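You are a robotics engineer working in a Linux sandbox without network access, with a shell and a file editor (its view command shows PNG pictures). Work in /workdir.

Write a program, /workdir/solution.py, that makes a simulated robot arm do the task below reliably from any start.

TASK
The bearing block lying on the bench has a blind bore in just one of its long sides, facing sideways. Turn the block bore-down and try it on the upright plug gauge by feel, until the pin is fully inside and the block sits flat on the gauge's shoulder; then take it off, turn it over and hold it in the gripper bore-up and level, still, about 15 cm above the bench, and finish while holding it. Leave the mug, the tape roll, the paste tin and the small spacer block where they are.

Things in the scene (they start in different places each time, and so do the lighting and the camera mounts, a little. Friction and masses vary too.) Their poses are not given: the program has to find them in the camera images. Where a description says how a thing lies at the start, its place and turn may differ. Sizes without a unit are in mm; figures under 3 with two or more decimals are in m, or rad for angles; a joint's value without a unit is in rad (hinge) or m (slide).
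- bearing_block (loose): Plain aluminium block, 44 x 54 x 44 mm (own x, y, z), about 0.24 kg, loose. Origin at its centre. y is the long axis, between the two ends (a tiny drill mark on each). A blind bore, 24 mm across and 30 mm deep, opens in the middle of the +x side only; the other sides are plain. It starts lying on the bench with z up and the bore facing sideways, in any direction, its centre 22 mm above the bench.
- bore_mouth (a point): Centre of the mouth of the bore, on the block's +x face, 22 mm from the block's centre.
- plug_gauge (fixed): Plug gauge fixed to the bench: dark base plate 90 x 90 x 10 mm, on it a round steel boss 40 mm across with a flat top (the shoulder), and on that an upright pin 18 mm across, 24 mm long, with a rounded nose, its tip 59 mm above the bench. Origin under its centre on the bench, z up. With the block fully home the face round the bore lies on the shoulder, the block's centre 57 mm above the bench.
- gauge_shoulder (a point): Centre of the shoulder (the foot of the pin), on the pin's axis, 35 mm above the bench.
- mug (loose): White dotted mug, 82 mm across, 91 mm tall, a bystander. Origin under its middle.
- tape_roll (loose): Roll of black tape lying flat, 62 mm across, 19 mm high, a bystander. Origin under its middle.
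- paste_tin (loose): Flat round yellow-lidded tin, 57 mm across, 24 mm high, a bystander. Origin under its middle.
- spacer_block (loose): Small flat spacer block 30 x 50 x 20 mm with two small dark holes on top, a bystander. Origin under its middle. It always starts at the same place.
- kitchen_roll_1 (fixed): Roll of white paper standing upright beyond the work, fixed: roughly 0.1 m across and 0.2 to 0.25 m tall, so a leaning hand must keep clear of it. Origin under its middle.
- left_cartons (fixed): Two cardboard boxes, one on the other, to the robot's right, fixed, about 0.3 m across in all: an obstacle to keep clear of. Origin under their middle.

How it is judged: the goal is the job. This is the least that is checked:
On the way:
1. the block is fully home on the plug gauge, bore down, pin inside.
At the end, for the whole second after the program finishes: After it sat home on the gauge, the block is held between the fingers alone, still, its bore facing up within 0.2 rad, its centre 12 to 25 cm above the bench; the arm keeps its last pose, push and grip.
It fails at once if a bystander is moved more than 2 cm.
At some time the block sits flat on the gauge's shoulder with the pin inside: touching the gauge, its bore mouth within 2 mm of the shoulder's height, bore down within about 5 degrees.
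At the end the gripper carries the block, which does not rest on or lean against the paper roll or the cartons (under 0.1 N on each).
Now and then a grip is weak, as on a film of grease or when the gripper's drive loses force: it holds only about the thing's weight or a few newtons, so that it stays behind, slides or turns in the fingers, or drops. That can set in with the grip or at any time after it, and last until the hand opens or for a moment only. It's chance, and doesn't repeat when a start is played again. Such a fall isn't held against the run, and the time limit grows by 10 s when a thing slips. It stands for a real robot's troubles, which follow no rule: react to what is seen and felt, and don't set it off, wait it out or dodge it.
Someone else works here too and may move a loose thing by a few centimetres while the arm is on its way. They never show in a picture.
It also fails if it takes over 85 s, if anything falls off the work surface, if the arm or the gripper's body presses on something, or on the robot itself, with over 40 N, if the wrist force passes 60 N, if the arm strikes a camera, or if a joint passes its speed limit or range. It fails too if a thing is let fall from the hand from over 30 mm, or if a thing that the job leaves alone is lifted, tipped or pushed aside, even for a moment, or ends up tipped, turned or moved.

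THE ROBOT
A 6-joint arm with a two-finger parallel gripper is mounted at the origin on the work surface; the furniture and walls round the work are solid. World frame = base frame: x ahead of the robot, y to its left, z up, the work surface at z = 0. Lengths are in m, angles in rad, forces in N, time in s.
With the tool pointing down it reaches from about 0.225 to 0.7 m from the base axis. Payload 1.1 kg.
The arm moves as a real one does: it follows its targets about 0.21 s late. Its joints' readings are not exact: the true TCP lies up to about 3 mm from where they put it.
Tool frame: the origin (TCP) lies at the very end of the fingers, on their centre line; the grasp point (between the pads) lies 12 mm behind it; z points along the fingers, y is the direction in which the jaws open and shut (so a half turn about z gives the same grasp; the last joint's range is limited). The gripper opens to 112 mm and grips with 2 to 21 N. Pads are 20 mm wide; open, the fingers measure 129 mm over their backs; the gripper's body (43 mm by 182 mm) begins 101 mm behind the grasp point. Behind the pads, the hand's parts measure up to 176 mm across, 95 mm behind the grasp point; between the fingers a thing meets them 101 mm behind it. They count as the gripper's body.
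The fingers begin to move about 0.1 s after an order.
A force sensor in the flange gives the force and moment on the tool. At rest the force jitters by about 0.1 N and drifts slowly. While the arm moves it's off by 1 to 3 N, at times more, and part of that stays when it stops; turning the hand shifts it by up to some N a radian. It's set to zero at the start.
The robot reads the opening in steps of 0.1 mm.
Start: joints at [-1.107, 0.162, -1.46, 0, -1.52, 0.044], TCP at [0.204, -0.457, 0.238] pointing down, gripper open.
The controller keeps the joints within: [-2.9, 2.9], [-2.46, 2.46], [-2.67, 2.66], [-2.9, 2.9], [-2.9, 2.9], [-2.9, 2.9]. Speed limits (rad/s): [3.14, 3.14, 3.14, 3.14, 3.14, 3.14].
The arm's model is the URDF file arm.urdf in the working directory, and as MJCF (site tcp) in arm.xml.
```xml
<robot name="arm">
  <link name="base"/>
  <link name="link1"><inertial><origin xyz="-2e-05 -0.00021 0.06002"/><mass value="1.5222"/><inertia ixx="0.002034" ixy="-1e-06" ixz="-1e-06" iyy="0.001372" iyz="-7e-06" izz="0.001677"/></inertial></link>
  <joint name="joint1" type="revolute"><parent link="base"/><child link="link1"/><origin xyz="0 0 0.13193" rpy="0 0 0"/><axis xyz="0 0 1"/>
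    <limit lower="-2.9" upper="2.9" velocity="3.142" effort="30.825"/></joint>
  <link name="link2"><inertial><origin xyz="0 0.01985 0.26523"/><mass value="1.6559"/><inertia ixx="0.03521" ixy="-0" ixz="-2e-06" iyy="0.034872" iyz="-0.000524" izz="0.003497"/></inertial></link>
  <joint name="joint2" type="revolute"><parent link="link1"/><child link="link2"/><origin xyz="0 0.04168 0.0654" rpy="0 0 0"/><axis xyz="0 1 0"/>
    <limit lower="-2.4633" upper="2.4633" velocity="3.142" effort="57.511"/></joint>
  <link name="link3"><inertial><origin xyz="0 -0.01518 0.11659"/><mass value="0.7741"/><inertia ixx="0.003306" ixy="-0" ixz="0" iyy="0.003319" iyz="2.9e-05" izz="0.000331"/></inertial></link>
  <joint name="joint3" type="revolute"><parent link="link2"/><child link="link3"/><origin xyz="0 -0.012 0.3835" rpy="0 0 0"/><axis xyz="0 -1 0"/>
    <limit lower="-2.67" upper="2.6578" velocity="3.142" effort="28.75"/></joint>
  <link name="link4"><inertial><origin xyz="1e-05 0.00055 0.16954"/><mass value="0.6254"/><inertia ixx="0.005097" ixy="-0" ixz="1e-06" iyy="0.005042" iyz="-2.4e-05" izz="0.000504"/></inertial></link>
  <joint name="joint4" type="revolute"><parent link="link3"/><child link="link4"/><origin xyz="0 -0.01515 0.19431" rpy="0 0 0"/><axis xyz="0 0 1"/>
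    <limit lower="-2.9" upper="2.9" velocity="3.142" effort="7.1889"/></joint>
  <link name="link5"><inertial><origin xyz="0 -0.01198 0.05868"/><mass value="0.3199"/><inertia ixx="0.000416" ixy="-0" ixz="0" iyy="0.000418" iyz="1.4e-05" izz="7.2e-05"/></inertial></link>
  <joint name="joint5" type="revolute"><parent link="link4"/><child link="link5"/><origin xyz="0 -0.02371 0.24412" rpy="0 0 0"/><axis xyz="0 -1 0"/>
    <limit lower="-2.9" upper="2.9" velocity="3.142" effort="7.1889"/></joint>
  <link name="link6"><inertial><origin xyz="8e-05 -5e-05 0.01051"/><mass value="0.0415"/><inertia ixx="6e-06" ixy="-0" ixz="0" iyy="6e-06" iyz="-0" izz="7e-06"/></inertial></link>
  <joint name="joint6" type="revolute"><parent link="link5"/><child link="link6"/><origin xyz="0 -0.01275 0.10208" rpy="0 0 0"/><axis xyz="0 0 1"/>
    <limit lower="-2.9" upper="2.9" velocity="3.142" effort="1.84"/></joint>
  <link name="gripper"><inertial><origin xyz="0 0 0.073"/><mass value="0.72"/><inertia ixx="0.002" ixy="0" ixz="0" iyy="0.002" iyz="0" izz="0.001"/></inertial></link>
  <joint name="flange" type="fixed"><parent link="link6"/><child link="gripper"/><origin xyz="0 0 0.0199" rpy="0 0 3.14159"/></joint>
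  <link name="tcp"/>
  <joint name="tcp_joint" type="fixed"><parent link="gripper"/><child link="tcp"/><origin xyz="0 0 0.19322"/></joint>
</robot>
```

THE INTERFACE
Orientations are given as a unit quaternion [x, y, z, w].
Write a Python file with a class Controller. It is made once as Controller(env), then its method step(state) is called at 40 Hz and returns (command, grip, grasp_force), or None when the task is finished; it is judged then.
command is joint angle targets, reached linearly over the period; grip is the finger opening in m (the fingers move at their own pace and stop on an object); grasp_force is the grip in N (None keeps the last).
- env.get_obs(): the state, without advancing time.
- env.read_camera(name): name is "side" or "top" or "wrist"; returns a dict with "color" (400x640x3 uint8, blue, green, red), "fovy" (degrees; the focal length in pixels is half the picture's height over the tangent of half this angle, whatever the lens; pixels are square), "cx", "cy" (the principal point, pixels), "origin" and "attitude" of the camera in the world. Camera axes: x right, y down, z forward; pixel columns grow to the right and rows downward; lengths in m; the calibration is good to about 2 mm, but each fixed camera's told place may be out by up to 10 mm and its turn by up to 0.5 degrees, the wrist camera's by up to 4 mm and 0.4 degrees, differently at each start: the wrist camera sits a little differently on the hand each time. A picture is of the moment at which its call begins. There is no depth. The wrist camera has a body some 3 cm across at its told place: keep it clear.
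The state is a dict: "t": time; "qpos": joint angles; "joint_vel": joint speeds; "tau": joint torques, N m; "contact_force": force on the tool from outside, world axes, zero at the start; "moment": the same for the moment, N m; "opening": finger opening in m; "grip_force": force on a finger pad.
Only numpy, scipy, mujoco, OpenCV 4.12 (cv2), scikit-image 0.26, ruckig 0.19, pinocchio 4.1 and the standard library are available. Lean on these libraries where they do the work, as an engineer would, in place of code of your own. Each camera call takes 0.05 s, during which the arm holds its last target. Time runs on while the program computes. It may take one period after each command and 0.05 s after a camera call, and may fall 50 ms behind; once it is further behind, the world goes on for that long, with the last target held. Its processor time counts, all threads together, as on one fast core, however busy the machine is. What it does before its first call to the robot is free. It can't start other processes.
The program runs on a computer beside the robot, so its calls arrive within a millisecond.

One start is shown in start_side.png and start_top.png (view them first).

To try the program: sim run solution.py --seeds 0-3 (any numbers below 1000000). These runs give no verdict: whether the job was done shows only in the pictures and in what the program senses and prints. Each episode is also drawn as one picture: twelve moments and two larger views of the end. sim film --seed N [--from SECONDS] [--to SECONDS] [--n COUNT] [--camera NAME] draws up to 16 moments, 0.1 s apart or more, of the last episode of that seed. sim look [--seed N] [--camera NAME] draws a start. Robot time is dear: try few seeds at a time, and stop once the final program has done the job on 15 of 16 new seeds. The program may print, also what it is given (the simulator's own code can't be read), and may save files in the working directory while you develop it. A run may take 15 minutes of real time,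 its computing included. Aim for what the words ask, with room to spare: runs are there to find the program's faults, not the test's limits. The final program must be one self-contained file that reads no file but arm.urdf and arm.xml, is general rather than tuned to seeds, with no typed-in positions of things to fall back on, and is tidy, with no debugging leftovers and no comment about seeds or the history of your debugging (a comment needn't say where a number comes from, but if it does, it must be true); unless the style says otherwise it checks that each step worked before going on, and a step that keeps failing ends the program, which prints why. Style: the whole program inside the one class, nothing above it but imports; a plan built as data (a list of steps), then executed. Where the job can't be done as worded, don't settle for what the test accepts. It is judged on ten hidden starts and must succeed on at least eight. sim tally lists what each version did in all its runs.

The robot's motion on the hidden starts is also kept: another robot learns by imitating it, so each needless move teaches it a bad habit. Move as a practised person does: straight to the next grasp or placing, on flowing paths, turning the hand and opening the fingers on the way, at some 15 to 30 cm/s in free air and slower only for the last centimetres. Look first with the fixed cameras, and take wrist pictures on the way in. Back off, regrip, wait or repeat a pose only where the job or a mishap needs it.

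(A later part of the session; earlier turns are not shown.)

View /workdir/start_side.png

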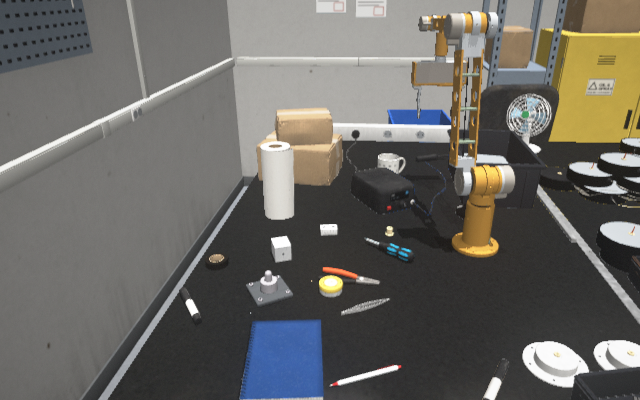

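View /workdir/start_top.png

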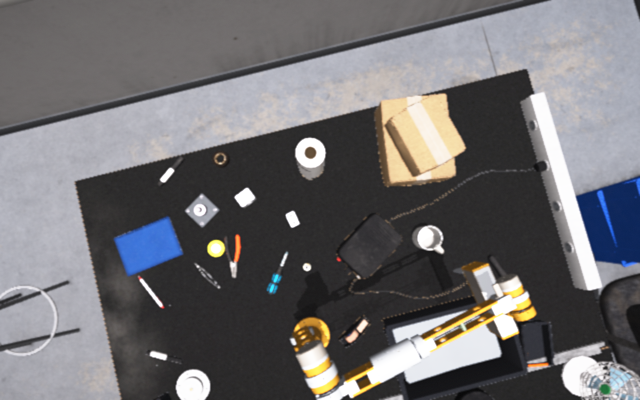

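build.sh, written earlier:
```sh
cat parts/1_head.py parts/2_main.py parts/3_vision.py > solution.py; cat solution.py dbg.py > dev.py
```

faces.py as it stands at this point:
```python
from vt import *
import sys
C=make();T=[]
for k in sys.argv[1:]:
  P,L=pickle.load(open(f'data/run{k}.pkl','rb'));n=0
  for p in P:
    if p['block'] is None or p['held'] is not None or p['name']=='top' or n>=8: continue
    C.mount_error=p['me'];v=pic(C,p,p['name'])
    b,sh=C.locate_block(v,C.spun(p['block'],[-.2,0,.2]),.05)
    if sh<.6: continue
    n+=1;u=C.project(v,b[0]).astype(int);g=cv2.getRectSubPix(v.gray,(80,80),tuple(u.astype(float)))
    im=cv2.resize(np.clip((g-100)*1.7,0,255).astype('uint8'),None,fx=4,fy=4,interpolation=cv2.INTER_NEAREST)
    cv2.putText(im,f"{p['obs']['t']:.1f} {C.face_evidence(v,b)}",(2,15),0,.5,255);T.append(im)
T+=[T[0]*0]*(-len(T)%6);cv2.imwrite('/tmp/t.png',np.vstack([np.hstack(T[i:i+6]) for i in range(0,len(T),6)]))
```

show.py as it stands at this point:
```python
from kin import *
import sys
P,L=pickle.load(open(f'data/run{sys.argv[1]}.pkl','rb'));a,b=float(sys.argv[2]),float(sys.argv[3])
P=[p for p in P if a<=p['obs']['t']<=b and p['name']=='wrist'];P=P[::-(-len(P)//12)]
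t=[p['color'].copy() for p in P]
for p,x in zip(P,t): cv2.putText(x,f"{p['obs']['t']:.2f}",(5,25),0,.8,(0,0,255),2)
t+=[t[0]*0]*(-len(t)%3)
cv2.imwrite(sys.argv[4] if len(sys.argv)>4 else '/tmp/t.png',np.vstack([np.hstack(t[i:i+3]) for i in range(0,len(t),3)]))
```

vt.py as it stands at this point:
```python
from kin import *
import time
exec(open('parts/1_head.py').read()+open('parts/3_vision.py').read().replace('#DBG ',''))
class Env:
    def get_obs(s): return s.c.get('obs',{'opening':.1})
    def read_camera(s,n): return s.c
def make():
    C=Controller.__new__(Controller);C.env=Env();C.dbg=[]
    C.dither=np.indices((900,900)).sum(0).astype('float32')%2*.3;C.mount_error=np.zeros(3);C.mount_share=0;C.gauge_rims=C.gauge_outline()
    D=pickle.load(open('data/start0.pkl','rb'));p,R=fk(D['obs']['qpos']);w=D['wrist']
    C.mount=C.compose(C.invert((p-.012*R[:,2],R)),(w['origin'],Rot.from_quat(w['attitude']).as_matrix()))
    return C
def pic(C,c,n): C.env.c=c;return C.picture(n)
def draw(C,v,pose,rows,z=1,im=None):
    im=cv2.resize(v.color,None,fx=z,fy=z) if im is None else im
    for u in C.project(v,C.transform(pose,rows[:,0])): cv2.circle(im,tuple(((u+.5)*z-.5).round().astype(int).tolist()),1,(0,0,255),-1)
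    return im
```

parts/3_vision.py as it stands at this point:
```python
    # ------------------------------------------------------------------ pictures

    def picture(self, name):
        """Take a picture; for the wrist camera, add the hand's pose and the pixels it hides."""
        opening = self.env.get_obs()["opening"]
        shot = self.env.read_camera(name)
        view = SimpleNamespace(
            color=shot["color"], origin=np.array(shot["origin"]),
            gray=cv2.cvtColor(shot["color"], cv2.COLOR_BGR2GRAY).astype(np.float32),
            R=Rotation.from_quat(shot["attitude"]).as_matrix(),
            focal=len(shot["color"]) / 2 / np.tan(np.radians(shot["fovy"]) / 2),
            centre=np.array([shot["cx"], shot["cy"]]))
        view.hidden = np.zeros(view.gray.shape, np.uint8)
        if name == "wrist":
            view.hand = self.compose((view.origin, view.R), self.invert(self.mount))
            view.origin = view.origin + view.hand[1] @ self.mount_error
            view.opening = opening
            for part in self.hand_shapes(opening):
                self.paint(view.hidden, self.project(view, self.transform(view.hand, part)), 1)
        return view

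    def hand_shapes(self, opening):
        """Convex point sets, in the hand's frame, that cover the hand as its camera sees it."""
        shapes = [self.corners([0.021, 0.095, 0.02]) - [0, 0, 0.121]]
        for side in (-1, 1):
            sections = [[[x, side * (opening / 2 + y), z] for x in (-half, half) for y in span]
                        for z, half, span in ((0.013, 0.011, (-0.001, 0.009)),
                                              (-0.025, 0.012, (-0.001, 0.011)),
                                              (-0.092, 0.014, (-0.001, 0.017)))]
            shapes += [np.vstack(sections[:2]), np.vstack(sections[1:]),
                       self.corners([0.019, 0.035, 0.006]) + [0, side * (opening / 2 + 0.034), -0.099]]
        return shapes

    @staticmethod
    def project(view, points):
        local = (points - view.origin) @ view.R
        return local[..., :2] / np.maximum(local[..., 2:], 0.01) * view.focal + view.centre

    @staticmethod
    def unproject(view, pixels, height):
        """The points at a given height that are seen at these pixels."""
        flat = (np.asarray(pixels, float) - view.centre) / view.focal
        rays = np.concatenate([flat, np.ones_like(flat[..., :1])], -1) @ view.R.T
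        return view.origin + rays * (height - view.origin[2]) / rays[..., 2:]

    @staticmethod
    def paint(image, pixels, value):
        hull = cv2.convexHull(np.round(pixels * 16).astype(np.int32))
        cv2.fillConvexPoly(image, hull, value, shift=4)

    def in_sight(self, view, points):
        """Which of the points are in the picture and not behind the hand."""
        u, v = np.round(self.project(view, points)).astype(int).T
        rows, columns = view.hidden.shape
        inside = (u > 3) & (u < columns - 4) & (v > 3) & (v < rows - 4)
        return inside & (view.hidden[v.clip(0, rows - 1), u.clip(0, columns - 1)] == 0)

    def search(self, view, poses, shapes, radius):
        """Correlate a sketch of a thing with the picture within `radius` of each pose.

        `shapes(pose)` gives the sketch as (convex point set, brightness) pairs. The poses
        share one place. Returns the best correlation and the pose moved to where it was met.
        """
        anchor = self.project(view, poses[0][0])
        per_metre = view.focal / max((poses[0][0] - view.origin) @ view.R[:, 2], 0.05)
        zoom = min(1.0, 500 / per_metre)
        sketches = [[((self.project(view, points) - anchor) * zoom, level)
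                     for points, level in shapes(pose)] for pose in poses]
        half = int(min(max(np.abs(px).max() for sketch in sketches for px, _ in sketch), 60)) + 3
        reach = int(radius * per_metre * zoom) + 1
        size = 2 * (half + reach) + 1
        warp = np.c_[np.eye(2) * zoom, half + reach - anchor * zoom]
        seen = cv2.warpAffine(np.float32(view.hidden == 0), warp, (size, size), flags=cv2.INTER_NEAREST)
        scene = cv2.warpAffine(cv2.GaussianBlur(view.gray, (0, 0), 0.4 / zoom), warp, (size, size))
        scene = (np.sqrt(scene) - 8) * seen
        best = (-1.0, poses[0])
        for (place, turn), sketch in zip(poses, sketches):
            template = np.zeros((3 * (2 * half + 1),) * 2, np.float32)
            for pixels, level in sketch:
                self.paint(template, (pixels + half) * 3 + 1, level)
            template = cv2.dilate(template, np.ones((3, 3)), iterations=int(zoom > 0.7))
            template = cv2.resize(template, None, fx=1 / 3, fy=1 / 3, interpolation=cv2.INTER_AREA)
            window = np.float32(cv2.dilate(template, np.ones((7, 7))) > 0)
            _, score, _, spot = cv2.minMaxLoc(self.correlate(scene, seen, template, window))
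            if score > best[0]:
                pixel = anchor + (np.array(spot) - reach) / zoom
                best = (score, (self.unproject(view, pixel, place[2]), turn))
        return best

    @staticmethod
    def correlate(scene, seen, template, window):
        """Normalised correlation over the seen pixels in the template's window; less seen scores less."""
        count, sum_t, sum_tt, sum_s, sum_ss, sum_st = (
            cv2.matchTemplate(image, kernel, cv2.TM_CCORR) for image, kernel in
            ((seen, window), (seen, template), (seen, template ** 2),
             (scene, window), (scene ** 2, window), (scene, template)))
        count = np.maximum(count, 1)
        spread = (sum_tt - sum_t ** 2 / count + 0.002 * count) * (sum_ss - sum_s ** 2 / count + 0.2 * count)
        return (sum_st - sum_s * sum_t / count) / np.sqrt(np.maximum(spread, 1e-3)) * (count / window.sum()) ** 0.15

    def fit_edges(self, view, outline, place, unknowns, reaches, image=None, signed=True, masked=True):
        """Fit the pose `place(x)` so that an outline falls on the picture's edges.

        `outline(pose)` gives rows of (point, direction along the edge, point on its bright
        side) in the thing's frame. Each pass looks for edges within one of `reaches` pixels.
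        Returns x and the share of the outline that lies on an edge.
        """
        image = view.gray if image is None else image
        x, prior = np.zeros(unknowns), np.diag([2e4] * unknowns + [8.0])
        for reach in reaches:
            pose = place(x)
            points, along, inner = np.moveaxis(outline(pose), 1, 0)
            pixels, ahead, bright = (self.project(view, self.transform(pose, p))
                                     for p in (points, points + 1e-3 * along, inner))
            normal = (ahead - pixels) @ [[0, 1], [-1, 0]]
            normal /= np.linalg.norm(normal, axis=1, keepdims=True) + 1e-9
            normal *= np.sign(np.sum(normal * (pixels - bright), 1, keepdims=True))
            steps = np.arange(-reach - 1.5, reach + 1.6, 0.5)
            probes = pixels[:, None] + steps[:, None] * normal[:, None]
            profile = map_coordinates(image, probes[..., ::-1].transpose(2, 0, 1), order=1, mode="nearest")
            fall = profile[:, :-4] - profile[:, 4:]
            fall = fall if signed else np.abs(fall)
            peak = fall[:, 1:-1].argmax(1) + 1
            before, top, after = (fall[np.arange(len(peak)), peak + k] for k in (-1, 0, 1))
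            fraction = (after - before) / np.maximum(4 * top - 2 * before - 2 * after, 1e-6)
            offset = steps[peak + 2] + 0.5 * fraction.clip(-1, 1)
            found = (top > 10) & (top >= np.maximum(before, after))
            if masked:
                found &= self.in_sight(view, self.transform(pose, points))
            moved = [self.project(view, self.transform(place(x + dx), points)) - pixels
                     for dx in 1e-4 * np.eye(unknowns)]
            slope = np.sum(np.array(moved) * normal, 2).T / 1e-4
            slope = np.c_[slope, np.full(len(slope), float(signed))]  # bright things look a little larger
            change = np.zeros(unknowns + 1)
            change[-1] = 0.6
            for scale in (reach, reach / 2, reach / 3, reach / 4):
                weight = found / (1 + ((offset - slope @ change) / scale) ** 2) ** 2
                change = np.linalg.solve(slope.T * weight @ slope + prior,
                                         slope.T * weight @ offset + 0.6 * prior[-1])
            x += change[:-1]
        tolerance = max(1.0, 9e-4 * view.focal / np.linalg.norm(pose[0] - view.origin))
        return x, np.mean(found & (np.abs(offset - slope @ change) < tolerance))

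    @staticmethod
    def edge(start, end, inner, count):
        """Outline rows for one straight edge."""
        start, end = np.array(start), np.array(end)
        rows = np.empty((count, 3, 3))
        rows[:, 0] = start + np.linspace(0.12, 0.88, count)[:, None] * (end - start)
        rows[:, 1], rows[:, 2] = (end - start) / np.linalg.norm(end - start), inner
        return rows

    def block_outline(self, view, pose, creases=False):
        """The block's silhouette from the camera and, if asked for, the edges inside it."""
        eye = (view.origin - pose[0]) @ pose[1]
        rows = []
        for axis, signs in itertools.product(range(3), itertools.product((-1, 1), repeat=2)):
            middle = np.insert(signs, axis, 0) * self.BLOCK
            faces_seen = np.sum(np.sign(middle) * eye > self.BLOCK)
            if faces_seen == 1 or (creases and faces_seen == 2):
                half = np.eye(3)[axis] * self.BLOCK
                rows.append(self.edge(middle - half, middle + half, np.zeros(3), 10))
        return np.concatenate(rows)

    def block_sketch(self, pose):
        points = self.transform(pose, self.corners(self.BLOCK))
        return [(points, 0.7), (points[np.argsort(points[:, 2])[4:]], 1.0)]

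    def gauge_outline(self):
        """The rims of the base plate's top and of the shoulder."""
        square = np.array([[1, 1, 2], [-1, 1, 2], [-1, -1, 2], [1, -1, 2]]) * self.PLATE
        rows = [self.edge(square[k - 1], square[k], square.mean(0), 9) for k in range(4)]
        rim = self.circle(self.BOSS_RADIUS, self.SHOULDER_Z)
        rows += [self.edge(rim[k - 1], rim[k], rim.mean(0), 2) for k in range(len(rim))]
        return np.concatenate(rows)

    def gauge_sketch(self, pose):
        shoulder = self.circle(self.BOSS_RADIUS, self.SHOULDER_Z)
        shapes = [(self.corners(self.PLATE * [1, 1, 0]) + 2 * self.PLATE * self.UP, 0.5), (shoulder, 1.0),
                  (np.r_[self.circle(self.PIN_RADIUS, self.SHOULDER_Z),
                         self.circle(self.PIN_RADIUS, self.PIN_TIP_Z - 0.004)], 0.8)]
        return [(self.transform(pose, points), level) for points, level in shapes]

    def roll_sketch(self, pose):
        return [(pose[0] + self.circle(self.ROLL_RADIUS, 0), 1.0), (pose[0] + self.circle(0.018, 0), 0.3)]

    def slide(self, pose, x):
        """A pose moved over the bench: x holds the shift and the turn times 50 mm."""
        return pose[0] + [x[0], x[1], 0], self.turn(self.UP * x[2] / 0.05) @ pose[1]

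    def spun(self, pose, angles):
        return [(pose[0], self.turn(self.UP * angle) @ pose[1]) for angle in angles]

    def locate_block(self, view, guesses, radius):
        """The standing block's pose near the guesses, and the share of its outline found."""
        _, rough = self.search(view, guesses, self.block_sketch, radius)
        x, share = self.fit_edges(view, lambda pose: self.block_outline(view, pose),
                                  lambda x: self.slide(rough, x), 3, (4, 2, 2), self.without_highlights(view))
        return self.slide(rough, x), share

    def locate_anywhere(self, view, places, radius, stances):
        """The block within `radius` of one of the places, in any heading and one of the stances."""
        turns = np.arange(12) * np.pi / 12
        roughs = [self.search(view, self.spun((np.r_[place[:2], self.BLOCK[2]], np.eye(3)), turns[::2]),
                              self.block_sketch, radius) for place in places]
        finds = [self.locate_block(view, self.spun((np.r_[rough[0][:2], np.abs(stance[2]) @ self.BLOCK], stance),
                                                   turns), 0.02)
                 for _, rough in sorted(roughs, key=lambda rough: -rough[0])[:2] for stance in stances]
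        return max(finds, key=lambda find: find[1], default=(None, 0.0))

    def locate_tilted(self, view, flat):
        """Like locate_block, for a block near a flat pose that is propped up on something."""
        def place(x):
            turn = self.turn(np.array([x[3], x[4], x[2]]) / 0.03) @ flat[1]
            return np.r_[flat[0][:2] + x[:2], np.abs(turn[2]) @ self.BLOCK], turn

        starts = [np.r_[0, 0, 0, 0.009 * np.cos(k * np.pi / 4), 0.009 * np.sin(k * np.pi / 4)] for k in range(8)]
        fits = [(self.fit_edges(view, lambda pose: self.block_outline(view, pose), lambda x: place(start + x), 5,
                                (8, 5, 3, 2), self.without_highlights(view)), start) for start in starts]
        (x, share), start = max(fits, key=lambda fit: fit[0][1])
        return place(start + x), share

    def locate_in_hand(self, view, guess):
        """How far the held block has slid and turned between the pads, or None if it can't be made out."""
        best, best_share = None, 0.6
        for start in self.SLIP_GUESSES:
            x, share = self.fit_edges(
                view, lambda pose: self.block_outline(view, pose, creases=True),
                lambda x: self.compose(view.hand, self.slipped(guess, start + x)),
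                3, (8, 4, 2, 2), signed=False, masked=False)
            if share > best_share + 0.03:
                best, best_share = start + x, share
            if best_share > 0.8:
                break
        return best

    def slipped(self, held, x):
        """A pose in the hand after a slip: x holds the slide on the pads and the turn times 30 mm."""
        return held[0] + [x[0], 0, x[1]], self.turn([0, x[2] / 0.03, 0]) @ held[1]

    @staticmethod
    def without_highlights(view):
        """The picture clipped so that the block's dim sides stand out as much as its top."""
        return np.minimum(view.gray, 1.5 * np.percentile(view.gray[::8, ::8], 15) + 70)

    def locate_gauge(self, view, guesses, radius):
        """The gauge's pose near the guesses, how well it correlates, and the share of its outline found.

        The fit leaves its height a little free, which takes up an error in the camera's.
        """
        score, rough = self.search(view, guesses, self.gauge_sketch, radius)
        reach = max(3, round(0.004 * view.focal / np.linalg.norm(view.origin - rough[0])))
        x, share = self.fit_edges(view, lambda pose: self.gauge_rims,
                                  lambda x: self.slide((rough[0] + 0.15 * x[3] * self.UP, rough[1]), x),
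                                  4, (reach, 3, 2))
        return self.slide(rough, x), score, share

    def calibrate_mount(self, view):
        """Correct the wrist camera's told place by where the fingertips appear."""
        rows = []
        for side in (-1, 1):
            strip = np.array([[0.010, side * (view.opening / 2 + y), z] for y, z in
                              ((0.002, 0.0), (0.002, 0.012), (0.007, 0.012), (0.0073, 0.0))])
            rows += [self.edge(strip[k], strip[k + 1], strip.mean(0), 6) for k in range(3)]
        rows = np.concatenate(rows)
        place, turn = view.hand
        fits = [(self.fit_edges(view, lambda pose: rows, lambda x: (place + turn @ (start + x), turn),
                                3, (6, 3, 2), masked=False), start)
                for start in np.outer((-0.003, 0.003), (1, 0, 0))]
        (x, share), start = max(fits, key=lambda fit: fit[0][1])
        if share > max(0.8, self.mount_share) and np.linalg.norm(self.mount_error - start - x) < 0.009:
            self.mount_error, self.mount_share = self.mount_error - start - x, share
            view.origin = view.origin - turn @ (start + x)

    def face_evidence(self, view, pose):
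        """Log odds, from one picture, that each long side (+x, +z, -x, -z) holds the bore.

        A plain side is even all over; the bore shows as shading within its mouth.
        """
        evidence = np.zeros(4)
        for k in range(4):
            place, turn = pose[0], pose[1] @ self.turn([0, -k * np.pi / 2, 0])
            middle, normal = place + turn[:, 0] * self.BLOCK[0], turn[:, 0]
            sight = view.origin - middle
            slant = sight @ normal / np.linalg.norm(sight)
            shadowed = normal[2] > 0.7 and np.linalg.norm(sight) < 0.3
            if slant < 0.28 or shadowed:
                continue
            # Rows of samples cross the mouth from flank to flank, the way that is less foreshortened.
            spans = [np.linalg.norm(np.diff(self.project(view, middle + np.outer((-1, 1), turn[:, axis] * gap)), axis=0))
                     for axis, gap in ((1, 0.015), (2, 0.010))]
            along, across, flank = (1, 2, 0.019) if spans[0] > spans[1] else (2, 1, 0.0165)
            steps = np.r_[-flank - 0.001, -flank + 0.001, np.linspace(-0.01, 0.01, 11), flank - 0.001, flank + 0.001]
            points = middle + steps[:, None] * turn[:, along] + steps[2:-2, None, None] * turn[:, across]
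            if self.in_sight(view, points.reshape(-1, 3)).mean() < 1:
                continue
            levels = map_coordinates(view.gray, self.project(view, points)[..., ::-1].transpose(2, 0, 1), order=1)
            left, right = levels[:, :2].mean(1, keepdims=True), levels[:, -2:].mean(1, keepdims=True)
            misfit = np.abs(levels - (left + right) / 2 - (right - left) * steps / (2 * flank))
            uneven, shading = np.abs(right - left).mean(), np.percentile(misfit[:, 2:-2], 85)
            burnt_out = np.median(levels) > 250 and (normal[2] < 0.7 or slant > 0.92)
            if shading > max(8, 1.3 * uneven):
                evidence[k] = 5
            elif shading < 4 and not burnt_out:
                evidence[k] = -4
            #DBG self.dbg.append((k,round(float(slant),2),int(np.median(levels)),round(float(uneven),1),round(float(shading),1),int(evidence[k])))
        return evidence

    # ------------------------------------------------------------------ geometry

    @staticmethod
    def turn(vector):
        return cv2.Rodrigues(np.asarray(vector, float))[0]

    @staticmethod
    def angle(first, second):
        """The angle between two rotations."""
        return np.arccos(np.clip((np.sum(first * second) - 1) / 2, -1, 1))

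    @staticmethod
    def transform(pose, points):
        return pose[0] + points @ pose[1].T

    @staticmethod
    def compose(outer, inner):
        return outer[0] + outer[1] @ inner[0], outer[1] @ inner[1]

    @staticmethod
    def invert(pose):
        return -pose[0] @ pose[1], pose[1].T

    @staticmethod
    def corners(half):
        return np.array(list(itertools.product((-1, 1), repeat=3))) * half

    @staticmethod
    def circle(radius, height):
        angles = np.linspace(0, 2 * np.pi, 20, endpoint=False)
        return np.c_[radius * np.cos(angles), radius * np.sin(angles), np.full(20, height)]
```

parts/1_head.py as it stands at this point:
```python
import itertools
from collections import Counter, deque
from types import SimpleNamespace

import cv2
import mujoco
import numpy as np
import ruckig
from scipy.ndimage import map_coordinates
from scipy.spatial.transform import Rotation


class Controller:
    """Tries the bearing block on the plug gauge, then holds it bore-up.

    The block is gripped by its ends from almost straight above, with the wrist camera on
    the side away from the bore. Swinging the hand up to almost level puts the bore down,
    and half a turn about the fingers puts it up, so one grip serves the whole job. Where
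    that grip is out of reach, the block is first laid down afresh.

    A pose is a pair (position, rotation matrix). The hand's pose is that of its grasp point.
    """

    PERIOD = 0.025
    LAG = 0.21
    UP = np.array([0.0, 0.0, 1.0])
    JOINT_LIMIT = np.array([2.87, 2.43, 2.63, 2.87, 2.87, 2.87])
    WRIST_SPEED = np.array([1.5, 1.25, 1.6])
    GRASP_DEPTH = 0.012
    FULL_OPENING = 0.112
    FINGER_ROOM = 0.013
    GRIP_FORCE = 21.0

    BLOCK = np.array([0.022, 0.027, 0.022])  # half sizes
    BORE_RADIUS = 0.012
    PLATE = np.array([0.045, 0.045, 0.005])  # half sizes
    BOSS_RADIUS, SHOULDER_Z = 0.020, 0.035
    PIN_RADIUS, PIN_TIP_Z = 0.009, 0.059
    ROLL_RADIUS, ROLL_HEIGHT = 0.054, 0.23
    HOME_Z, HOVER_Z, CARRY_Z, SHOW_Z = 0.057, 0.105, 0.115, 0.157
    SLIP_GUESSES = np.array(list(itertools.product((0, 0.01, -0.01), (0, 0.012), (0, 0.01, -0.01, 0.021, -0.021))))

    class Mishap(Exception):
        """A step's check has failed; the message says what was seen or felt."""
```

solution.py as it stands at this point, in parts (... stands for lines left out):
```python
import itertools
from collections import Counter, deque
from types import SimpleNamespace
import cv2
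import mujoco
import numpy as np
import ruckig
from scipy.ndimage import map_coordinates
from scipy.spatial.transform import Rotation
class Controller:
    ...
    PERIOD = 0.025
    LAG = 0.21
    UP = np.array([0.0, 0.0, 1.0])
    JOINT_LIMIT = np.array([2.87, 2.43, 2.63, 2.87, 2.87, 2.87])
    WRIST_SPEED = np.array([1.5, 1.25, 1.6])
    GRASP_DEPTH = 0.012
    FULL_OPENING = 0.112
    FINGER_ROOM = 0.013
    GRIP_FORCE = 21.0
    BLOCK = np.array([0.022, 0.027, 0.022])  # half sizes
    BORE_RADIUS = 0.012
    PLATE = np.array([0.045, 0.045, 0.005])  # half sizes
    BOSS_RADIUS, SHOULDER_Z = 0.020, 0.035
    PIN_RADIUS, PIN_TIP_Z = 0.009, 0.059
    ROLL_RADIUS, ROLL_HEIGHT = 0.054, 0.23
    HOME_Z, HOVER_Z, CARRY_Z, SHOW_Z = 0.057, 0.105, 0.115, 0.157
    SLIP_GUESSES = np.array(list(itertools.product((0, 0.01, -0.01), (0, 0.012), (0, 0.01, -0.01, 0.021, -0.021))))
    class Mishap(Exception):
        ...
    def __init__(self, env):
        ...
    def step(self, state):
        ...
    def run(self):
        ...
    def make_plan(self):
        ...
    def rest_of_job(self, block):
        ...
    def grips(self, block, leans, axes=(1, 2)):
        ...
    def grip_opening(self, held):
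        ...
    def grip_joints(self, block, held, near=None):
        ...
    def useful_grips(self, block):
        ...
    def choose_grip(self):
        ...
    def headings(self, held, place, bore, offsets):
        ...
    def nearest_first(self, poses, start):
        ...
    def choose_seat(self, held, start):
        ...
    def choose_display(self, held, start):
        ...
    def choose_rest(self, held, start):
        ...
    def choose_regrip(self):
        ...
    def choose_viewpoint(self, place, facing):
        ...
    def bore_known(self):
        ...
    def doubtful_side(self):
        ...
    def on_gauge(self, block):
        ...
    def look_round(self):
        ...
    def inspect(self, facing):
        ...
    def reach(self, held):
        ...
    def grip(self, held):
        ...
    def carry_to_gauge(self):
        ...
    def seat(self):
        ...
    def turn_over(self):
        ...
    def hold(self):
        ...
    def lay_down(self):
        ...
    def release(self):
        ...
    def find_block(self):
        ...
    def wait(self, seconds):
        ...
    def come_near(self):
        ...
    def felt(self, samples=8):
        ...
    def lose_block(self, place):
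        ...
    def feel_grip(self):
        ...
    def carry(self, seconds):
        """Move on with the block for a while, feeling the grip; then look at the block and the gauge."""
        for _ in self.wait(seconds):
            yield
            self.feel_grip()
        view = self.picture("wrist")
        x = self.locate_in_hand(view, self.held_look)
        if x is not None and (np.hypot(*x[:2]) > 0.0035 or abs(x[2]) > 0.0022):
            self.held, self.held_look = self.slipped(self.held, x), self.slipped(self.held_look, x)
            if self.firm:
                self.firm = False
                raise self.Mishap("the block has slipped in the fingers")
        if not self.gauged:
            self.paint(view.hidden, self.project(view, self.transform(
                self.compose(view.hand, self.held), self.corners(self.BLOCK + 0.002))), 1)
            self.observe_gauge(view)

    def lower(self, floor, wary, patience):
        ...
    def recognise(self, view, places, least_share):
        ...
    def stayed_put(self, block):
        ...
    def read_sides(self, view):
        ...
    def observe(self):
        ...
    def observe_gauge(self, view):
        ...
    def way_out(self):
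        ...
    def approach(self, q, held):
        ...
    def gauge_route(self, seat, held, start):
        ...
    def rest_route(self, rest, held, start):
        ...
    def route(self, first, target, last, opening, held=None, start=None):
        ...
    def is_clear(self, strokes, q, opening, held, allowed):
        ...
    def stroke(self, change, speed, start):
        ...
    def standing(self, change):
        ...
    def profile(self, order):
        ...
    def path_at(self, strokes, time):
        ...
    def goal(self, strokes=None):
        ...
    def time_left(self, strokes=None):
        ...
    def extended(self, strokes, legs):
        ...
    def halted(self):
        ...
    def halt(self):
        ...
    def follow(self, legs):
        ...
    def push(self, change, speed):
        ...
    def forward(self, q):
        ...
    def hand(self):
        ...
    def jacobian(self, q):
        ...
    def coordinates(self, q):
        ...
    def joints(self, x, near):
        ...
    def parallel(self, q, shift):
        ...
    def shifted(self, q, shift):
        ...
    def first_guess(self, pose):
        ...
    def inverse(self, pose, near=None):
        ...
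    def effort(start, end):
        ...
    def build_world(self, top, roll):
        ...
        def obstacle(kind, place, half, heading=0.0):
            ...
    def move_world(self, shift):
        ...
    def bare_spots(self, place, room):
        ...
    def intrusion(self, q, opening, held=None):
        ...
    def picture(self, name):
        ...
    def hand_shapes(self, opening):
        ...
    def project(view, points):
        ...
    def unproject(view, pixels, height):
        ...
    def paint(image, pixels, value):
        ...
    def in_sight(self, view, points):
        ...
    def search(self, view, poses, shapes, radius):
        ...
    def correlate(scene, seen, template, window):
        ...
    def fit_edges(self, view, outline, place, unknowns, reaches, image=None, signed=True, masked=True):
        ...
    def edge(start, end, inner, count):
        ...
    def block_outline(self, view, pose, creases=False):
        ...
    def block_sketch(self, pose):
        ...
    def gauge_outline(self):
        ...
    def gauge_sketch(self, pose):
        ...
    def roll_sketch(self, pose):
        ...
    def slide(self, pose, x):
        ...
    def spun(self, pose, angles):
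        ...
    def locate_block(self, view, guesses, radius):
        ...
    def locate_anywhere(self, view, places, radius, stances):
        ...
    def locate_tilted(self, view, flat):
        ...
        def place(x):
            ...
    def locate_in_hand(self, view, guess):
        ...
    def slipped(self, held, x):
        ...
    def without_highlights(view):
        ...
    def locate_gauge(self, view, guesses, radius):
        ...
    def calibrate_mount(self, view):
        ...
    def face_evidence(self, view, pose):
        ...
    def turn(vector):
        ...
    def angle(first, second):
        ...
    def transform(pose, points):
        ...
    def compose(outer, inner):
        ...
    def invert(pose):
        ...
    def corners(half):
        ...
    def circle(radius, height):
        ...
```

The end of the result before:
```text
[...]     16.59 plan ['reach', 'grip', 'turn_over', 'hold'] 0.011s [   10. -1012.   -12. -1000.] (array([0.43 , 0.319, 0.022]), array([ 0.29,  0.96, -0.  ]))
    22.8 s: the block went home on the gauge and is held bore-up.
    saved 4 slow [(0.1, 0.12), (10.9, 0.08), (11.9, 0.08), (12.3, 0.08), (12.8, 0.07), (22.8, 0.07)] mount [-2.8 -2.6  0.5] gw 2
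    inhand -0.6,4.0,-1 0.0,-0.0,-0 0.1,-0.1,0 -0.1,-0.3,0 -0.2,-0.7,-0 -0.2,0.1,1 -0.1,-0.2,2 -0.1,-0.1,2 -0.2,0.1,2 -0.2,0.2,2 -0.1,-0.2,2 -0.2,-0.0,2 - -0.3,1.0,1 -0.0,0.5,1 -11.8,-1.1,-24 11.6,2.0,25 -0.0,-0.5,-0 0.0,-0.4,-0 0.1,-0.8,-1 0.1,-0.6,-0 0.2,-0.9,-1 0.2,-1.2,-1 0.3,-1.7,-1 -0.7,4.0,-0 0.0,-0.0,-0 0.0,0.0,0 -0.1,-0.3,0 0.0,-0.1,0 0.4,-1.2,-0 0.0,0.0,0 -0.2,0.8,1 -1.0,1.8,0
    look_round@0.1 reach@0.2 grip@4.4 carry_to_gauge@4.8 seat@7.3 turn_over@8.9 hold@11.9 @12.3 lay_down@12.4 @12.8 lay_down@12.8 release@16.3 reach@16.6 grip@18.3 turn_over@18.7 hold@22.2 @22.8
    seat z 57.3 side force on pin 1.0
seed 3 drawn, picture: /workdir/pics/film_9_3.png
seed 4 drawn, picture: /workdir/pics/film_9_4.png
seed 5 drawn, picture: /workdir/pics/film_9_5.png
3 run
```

```bash
cd /workdir; cat > hands.py <<'E'
from vt import *
import sys
C=make();T=[]
for k in sys.argv[1:]:
  P,L=pickle.load(open(f'data/run{k}.pkl','rb'));P=[p for p in P if p['held'] is not None and p['name']=='wrist']
  held=P[0]['held'];look=None;tt=[l[0]['t'] for l in L if l[2]=='turn_over'][0]
  for p in P:
    C.mount_error=p['me'];v=pic(C,p,'wrist')
    if look is None: look=C.slipped(held,C.locate_in_hand(v,held))
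    if not tt+1<p['obs']['t']<tt+4.1: continue
    x,sh=C.fit_edges(v, lambda pose: C.block_outline(v, pose, True), lambda x:C.compose(v.hand,C.slipped(look,x)), 3, (8, 4, 2, 2),signed=False, masked=False)
    pose=C.compose(v.hand,look);im=draw(C,v,pose,C.block_outline(v,pose,True),2)[360:680,400:720].copy()
    cv2.putText(im,f"{p['obs']['t']:.1f} {(x*1e3).round(1)} {sh:.2f}",(2,15),0,.5,(0,255,0));T.append(im)
T+=[T[0]*0]*(-len(T)%6);cv2.imwrite('/tmp/t.png',np.vstack([np.hstack(T[i:i+6]) for i in range(0,len(T),6)]))
E
python hands.py 4 2 0
```

View /tmp/t.png

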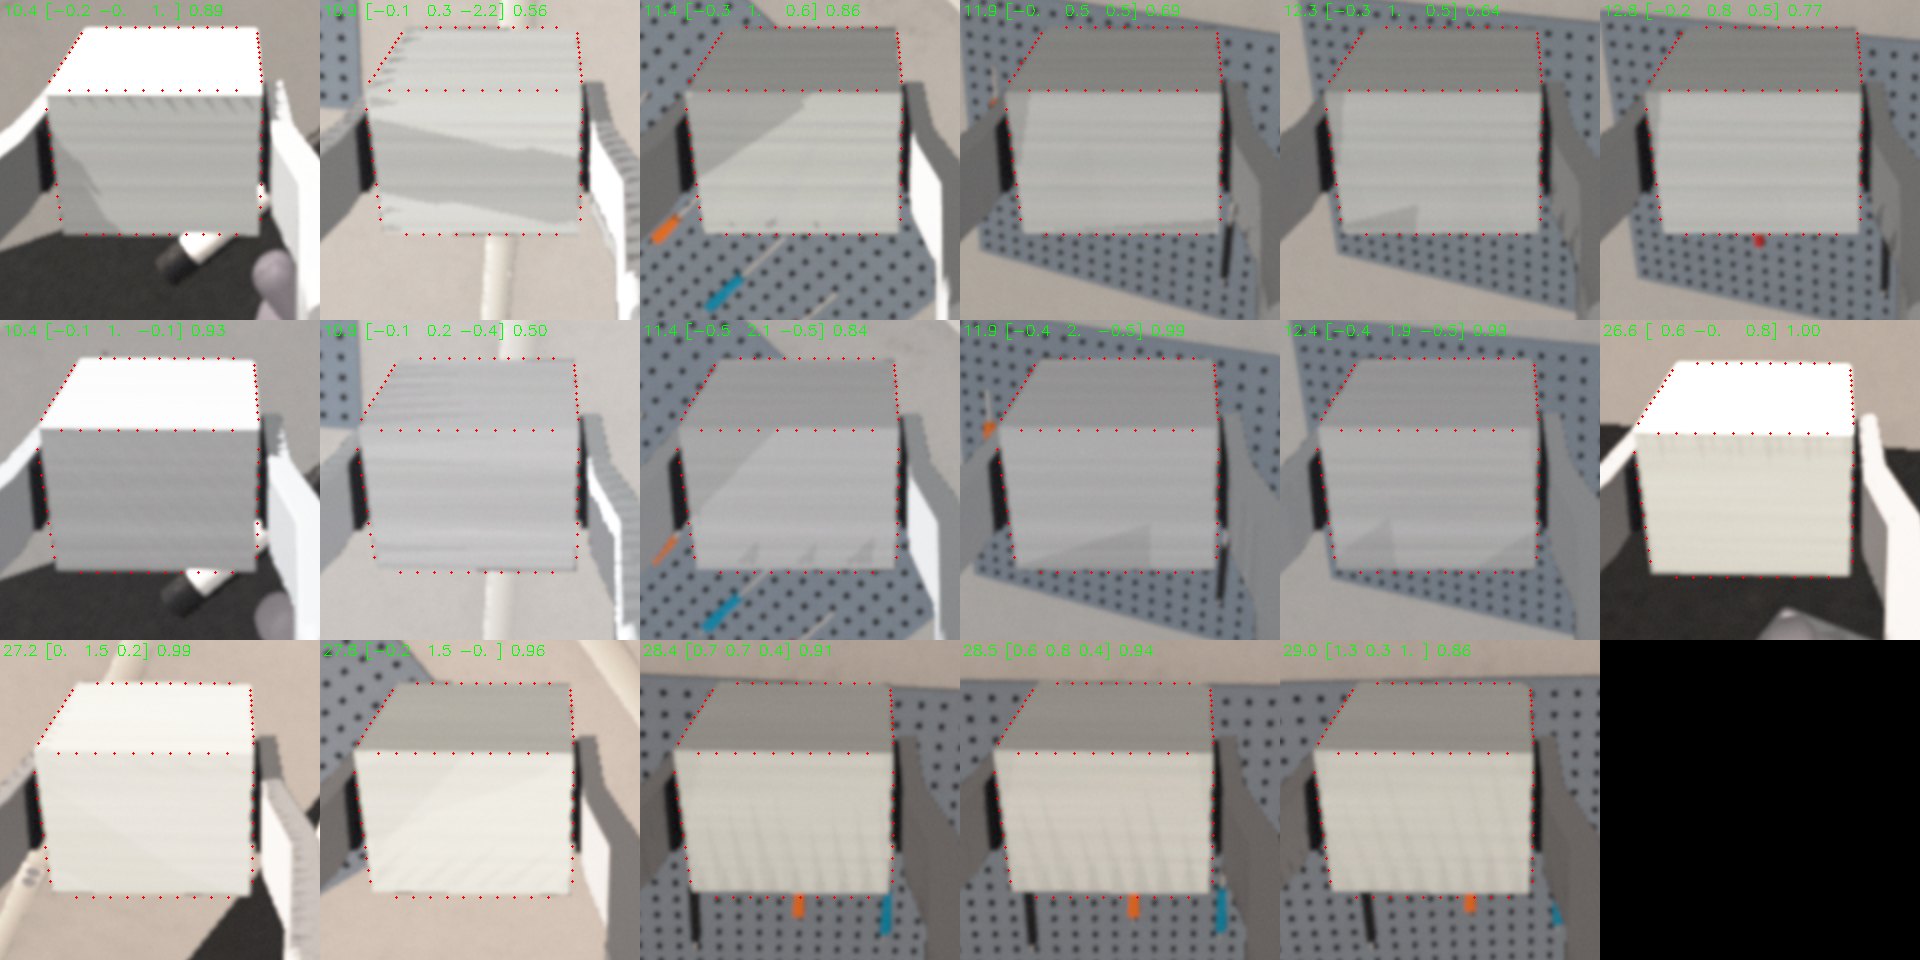

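```bash
cd /workdir; cat > ed.py <<'E'
def cut(s,a,b,new):
    i=s.index(a);j=s.index(b,i);return s[:i]+new+s[j:]
def rep(s,a,b):
    assert s.count(a)==1,(a,s.count(a));return s.replace(a,b)
E
python - <<'E'
from ed import *
s=open('parts/3_vision.py').read()
s=cut(s,"            profile = map_coordinates","            peak =",'''            profile = cv2.remap(image, probes.astype(np.float32), None, cv2.INTER_LINEAR,
                                borderMode=cv2.BORDER_REPLICATE)
            fall = profile[:, :-4] - profile[:, 4:]
            fall = fall if on_bench else np.abs(fall).max(2)
''')
s=rep(s,"image=None, signed=True, masked=True","image=None, masked=True")
s=rep(s,"        image = view.gray if image is None else image\n","        image = view.gray if image is None else image\n        on_bench = image.ndim == 2\n")
s=rep(s,"float(signed)","float(on_bench)")
s=rep(s,"        Returns x and the share","        In a grey image only edges from bright to dark count; in a colour image any edge does.\n        Returns x and the share")
s=s.replace("on_bench","grey")
s=cut(s,"        best, best_share = None, 0.6","    def slipped",'''        def fit(start):
            x, share = self.fit_edges(
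                view, lambda pose: self.block_outline(view, pose, creases=True),
                lambda x: self.compose(view.hand, self.slipped(guess, start + x)), 3, (6, 3, 2), color, masked=False)
            return start + x, share

        color = view.color.astype(np.float32)
        x, share = fit(np.zeros(3))
        #DBG self.dbg.append(round(share,2))
        if share > 0.8:
            return x
        x, best_share = max(map(fit, self.SLIP_GUESSES), key=lambda found: found[1])
        #DBG self.dbg.append(round(best_share,2))
        return x if best_share > max(0.8, share + 0.2) else None

''')
open('parts/3_vision.py','w').write(s)
s=open('parts/1_head.py').read()
s=rep(s,"(0, 0.01, -0.01), (0, 0.012), (0, 0.01, -0.01, 0.021, -0.021)","(0, 0.007, -0.007, 0.016, -0.016), (0, 0.011), (0, 0.014, -0.014)")
open('parts/1_head.py','w').write(s)
E
sh build.sh; python - <<'E'
from vt import *
C=make()
for k in (0,2,3,4):
  P,L=pickle.load(open(f'data/run{k}.pkl','rb'));look=None;o=[];prev=None
  for p in P:
    if p['held'] is None or p['name']!='wrist': look=None;continue
    C.mount_error=p['me'];v=pic(C,p,'wrist');C.dbg=[]
    if look is None: look=C.slipped(p['held'],C.locate_in_hand(v,p['held']));first=(v,look);continue
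    x=C.locate_in_hand(v,look);o.append(f"{[float(d) for d in C.dbg]}"+('-' if x is None else f"{np.hypot(*x[:2])*1e3:.1f},{np.degrees(x[2]/.03):.0f}"))
    if len(o)%6==0:
      for tr in ([.012,.003,.003],[-.005,.008,-.01],[.02,0,.02]):
        t=time.time();x=C.locate_in_hand(v,C.slipped(look,-np.array(tr)));print('   inj',tr,x,round(time.time()-t,3))
  print(k,' '.join(o))
E
```

```text
   inj [0.012, 0.003, 0.003] [0.0121 0.003  0.0036] 0.061
   inj [-0.005, 0.008, -0.01] [-0.0049  0.0081 -0.0095] 0.064
   inj [0.02, 0, 0.02] [0.0201 0.     0.0205] 0.061
   inj [0.012, 0.003, 0.003] [0.0119 0.0033 0.0029] 0.06
   inj [-0.005, 0.008, -0.01] [-0.005   0.0082 -0.0102] 0.06
   inj [0.02, 0, 0.02] [0.0199 0.0004 0.0198] 0.061
   inj [0.012, 0.003, 0.003] [0.0118 0.003  0.0026] 0.065
   inj [-0.005, 0.008, -0.01] [-0.0051  0.0078 -0.0104] 0.061
   inj [0.02, 0, 0.02] [ 0.0199 -0.0001  0.0197] 0.057
   inj [0.012, 0.003, 0.003] [0.0121 0.0026 0.0035] 0.057
   inj [-0.005, 0.008, -0.01] [-0.0049  0.0076 -0.0095] 0.06
   inj [0.02, 0, 0.02] [ 0.0201 -0.0004  0.0205] 0.059
0 [1.0]0.0,0 [1.0]0.2,-0 [0.99]0.4,-0 [1.0]0.5,-0 [0.86]0.2,-0 [0.99]0.1,1 [0.99]0.2,2 [0.97]0.4,1 [0.97]0.3,1 [1.0]0.2,1 [0.96]0.2,0 [1.0]0.4,-0 [1.0]0.3,-1 [1.0]0.4,-1 [1.0]0.1,-0 [1.0]0.1,-0 [1.0]0.5,-1 [0.97]0.2,-1 [0.86]0.2,-0 [0.99]0.6,1 [1.0]0.6,1 [0.91]0.7,1 [0.93]0.8,1 [1.0]0.4,1 [0.99]1.3,-0 [0.97]1.4,-0 [0.91]0.7,-0 [0.97]0.4,0 [0.94]0.8,1
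   inj [0.012, 0.003, 0.003] [0.012  0.0037 0.0029] 0.06
   inj [-0.005, 0.008, -0.01] [-0.005   0.0087 -0.0101] 0.063
   inj [0.02, 0, 0.02] None 0.058
   inj [0.012, 0.003, 0.003] None 0.061
   inj [-0.005, 0.008, -0.01] None 0.059
   inj [0.02, 0, 0.02] None 0.058
2 [0.84]0.0,0 [0.99]0.1,-1 [1.0]1.0,1 [1.0]0.7,-1 [0.77, 0.79]- [1.0]0.7,-0 [1.0]0.6,-0 [0.97]0.6,-0 [1.0]0.6,-0 [1.0]0.7,-0 [0.93]1.0,-0 [0.54, 0.64]- [0.87]2.0,-1 [0.99]1.9,-1 [0.99]1.8,-1
   inj [0.012, 0.003, 0.003] [0.012  0.003  0.0031] 0.067
   inj [-0.005, 0.008, -0.01] [-0.0051  0.0082 -0.0096] 0.002
   inj [0.02, 0, 0.02] [ 0.02   -0.      0.0201] 0.061
   inj [0.012, 0.003, 0.003] [0.0119 0.0035 0.0041] 0.065
   inj [-0.005, 0.008, -0.01] [-0.0051  0.0086 -0.0088] 0.064
   inj [0.02, 0, 0.02] [0.0198 0.0007 0.0212] 0.061
   inj [0.012, 0.003, 0.003] [0.0114 0.0044 0.0032] 0.062
   inj [-0.005, 0.008, -0.01] [-0.0056  0.0094 -0.0098] 0.062
   inj [0.02, 0, 0.02] [0.0194 0.0013 0.0201] 0.061
3 [1.0]0.3,-0 [1.0]0.6,0 [1.0]0.6,0 [1.0]0.1,0 [1.0]0.2,0 [1.0]0.0,0 [1.0]0.3,-0 [0.99]0.1,0 [1.0]0.2,2 [0.99]0.3,2 [0.9]0.7,2 [0.9]0.6,2 [0.97]0.5,2 [0.97]0.8,2 [0.96]1.9,0 [0.96]1.8,0 [0.94]1.7,0 [0.97]1.6,0
   inj [0.012, 0.003, 0.003] [0.0119 0.0028 0.0039] 0.062
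   inj [-0.005, 0.008, -0.01] [-0.0051  0.0079 -0.0091] 0.061
   inj [0.02, 0, 0.02] [ 0.0199 -0.0002  0.0209] 0.061
   inj [0.012, 0.003, 0.003] None 0.062
   inj [-0.005, 0.008, -0.01] None 0.072
   inj [0.02, 0, 0.02] None 0.061
   inj [0.012, 0.003, 0.003] [0.0118 0.0034 0.0033] 0.064
   inj [-0.005, 0.008, -0.01] [-0.0052  0.0084 -0.0097] 0.063
   inj [0.02, 0, 0.02] [0.0198 0.0005 0.0204] 0.063
   inj [0.012, 0.003, 0.003] [0.012 0.003 0.003] 0.062
   inj [-0.005, 0.008, -0.01] [-0.005   0.008  -0.0101] 0.064
   inj [0.02, 0, 0.02] [ 0.02   -0.      0.0199] 0.061
   inj [0.012, 0.003, 0.003] [0.0118 0.0039 0.0035] 0.061
   inj [-0.005, 0.008, -0.01] [-0.0052  0.0087 -0.0096] 0.062
   inj [0.02, 0, 0.02] [0.0198 0.0009 0.0205] 0.062
4 [1.0]0.0,-0 [1.0]0.1,0 [1.0]0.4,0 [0.97]0.7,-0 [0.83]0.2,1 [1.0]0.2,2 [0.99]0.2,2 [0.97]0.2,2 [0.97]0.2,2 [1.0]0.2,2 [0.87]0.2,2 [0.64, 0.64]- [0.99]1.0,1 [0.8, 0.81]- [0.74, 0.75]- [0.83]1.0,1 [1.0]0.5,0 [0.99]0.5,1 [1.0]0.1,0 [0.99]0.4,0 [0.97]0.1,0 [0.94]0.3,0 [1.0]0.7,0 [1.0]0.0,-0 [0.99]0.1,0 [1.0]0.5,0 [0.96]0.2,-0 [1.0]1.1,-0 [1.0]0.1,0 [0.94]0.8,1 [0.86]1.6,0
```

```bash
cd /workdir; sed -i 's/abs(x\[2\]) > 0.0022/abs(x[2]) > 0.0024/' parts/2_main.py; sed -i "s/^            print('inhand'.*/            print('inhand',' '.join('-' if n is None else '%.0f,%.0f,%.0f'%n for n in s.notes if n is None or max(map(abs,n))>2.4))/" dbg.py; sh build.sh; sim run dev.py --seeds 6-13 | grep -v "look_round'\|drawn"
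```

```text
seed 6: ran (18.78 s, 0.06 s of it while the program computed)
  peaks (forces smoothed over 0.04 s; joint_speed as a share of its limit): {'wrist_N': 7.3, 'joint_speed': 0.57}
  printed:
    0.23 plan ['reach', 'grip', 'lay_down', 'release'] 0.024s [    5. -1004.     0. -1000.] (array([0.493, 0.094, 0.022]), array([0.24, 0.97, 0.  ]))
    6.26 plan ['reach', 'grip', 'carry_to_gauge', 'seat', 'turn_over', 'hold'] 0.013s [   10. -1008.     0. -1000.] (array([0.472, 0.157, 0.022]), array([-0.36,  0.93,  0.  ]))
    17.4 s: the block went home on the gauge and is held bore-up.
    saved 6 slow [(0.1, 0.11)] mount [ 0.5 -2.8  5.1] gw 2
    inhand 1,3,-1 0,4,-0
    look_round@0.1 reach@0.2 grip@3.9 lay_down@4.3 release@6.0 reach@6.3 grip@9.5 carry_to_gauge@9.9 seat@12.6 turn_over@14.2 hold@17.2 @17.4
    seat z 56.6 side force on pin 1.0
seed 7: ran (13.94 s, 0.07 s of it while the program computed)
  peaks (forces smoothed over 0.04 s; joint_speed as a share of its limit): {'wrist_N': 9.87, 'joint_speed': 0.58}
  printed:
    0.24 plan ['reach', 'grip', 'carry_to_gauge', 'seat', 'turn_over', 'hold'] 0.012s [    0. -1000.    -4. -1004.] (array([0.484, 0.327, 0.022]), array([ 0.73, -0.69,  0.  ]))
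    12.6 s: the block went home on the gauge and is held bore-up.
    saved 5 slow [(0.1, 0.12), (11.1, 0.07)] mount [ 1.  -0.7  1.5] gw 99
    inhand -
    look_round@0.1 reach@0.2 grip@4.6 carry_to_gauge@5.0 seat@7.5 turn_over@9.1 hold@12.1 @12.6
    seat z 56.3 side force on pin 1.2
seed 8: ran (13.47 s, 0.05 s of it while the program computed)
  peaks (forces smoothed over 0.04 s; joint_speed as a share of its limit): {'wrist_N': 6.48, 'joint_speed': 0.58}; upsets: ['bearing_block was moved 16 mm at 2.8 s']
  printed:
    0.23 plan ['reach', 'grip', 'carry_to_gauge', 'seat', 'turn_over', 'hold'] 0.016s [    5. -1004.     0. -1000.] (array([0.442, 0.202, 0.022]), array([-0.8,  0.6,  0. ]))
    12.1 s: the block went home on the gauge and is held bore-up.
    saved 7 slow [(0.1, 0.11)] mount [ 1.1 -0.3  2.5] gw 5
    inhand -0,3,-0
    look_round@0.1 reach@0.2 grip@4.2 carry_to_gauge@4.5 seat@7.2 turn_over@8.8 hold@11.8 @12.1
    seat z 56.9 side force on pin 1.3
seed 9: ran (13.93 s, 0.06 s of it while the program computed)
  peaks (forces smoothed over 0.04 s; joint_speed as a share of its limit): {'wrist_N': 9.83, 'joint_speed': 0.58}; upsets: ['bearing_block was moved 22 mm at 3.1 s']
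  printed:
    0.23 plan ['reach', 'grip', 'carry_to_gauge', 'seat', 'turn_over', 'hold'] 0.020s [    0. -1000.    -4. -1004.] (array([0.573, 0.206, 0.022]), array([-0.3 , -0.96,  0.  ]))
    12.6 s: the block went home on the gauge and is held bore-up.
    saved 8 slow [(0.1, 0.11)] mount [ 0.  -3.3  2.7] gw 77
    inhand 0,3,-0
    look_round@0.1 reach@0.2 grip@4.5 carry_to_gauge@4.9 seat@7.7 turn_over@9.2 hold@12.2 @12.6
    seat z 56.6 side force on pin 0.9
seed 10: ran (13.76 s, 0.06 s of it while the program computed)
  peaks (forces smoothed over 0.04 s; joint_speed as a share of its limit): {'wrist_N': 9.22, 'joint_speed': 0.57}
  printed:
    0.23 plan ['reach', 'grip', 'carry_to_gauge', 'seat', 'turn_over', 'hold'] 0.013s [    5. -1000.     0. -1004.] (array([0.465, 0.214, 0.022]), array([-1.  ,  0.01,  0.  ]))
    12.4 s: the block went home on the gauge and is held bore-up.
    saved 9 slow [(0.1, 0.11), (6.5, 0.07), (10.8, 0.06)] mount [ 2.5  0.9 -0.1] gw 19
    inhand 0,3,-0 - -
    look_round@0.1 reach@0.2 grip@4.1 carry_to_gauge@4.5 seat@7.2 turn_over@8.8 hold@11.8 @12.4
    seat z 56.5 side force on pin 1.1
seed 11: ran (18.42 s, 0.05 s of it while the program computed)
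  peaks (forces smoothed over 0.04 s; joint_speed as a share of its limit): {'wrist_N': 7.32, 'joint_speed': 0.56}
  printed:
    0.23 plan ['inspect'] 0.000s [    0. -1004.     0. -1000.] (array([0.536, 0.132, 0.022]), array([0.98, 0.19, 0.  ]))
    1.55 plan ['reach', 'grip', 'lay_down', 'release'] 0.032s [    0. -1012.    -4. -1000.] (array([0.54 , 0.129, 0.022]), array([0.97, 0.23, 0.  ]))
    6.67 plan ['reach', 'grip', 'carry_to_gauge', 'seat', 'turn_over', 'hold'] 0.014s [    0. -1020.    -4. -1000.] (array([0.547, 0.133, 0.022]), array([ 0.92, -0.39,  0.  ]))
    17.1 s: the block went home on the gauge and is held bore-up.
    saved 12 slow [(0.1, 0.11), (1.6, 0.08), (15.8, 0.07)] mount [ 3.5 -2.6  0.2] gw 5
    inhand -1,3,-1 1,3,-0 -
    look_round@0.1 inspect@0.2 reach@1.6 grip@4.2 lay_down@4.6 release@6.4 reach@6.7 grip@9.2 carry_to_gauge@9.6 seat@12.2 turn_over@13.8 hold@16.8 @17.1
    seat z 56.4 side force on pin 4.5
seed 12: ran (10.27 s, 0.99 s of it while the program computed)
  peaks (forces smoothed over 0.04 s; joint_speed as a share of its limit): {'wrist_N': 2.41, 'joint_speed': 0.43}
  printed:
    0.23 plan ['inspect'] 0.000s [    0. -1000.     0. -1000.] (array([0.312, 0.402, 0.022]), array([-0.39,  0.92,  0.  ]))
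    4.1 s, inspect: the block is not where it was
    4.13 plan ['find_block'] 0.000s [    0. -1000.     0. -1000.] None
    5.6 s, find_block: the block is not to be seen from here
    5.85 plan ['find_block'] 0.000s [    0. -1000.     0. -1000.] None
    6.3 s, find_block: the block is not to be seen from here
    6.62 plan ['find_block'] 0.000s [    0. -1000.     0. -1000.] None
    7.1 s, find_block: the block is not to be seen from here
    7.42 plan ['find_block'] 0.000s [    0. -1000.     0. -1000.] None
    7.9 s, find_block: the block is not to be seen from here
    8.21 plan ['find_block'] 0.000s [    0. -1000.     0. -1000.] None
    8.7 s, find_block: the block is not to be seen from here
    Giving up: find_block keeps failing.
    saved 10 slow [(0.1, 0.11), (4.6, 0.12), (5.1, 0.12), (5.6, 0.24), (6.3, 0.23), (7.1, 0.24), (7.9, 0.24), (8.7, 0.23)] mount [-0.9 -1.   4.1] gw 7
    inhand 
    look_round@0.1 inspect@0.2 @4.1 find_block@4.1 @5.6 find_block@5.8 @6.3 find_block@6.6 @7.1 find_block@7.4 @7.9 find_block@8.2 @8.7
seed 13: ran (19.97 s, 0.05 s of it while the program computed)
  peaks (forces smoothed over 0.04 s; joint_speed as a share of its limit): {'wrist_N': 10.34, 'joint_speed': 0.58}; upsets: ['bearing_block was moved 32 mm at 2.2 s']
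  printed:
    0.23 plan ['reach', 'grip', 'carry_to_gauge', 'seat', 'turn_over', 'hold'] 0.012s [    0. -1000.    -4. -1004.] (array([0.426, 0.163, 0.022]), array([ 0.33, -0.95,  0.  ]))
    6.1 s, carry_to_gauge: the block has slipped in the fingers
    6.20 plan ['lay_down', 'release'] 0.000s [    0. -1000.   -20. -1004.] None
    9.00 plan ['reach', 'grip', 'carry_to_gauge', 'seat', 'turn_over', 'hold'] 0.011s [    0. -1000.   -20. -1004.] (array([0.394, 0.208, 0.022]), array([-0.34, -0.94,  0.  ]))
    18.6 s: the block went home on the gauge and is held bore-up.
    saved 11 slow [(0.1, 0.11), (4.5, 0.07), (4.9, 0.06), (17.3, 0.07)] mount [ 0.1 -3.7  3.8] gw 44
    inhand - - 0,3,0 0,3,-0 0,4,-1 -0,3,0 - -1,3,-0
    look_round@0.1 reach@0.2 grip@4.1 carry_to_gauge@4.5 @6.1 lay_down@6.2 release@8.7 reach@9.0 grip@10.7 carry_to_gauge@11.1 seat@13.8 turn_over@15.3 hold@18.3 @18.6
    seat z 57.0 side force on pin 1.0
8 run
```

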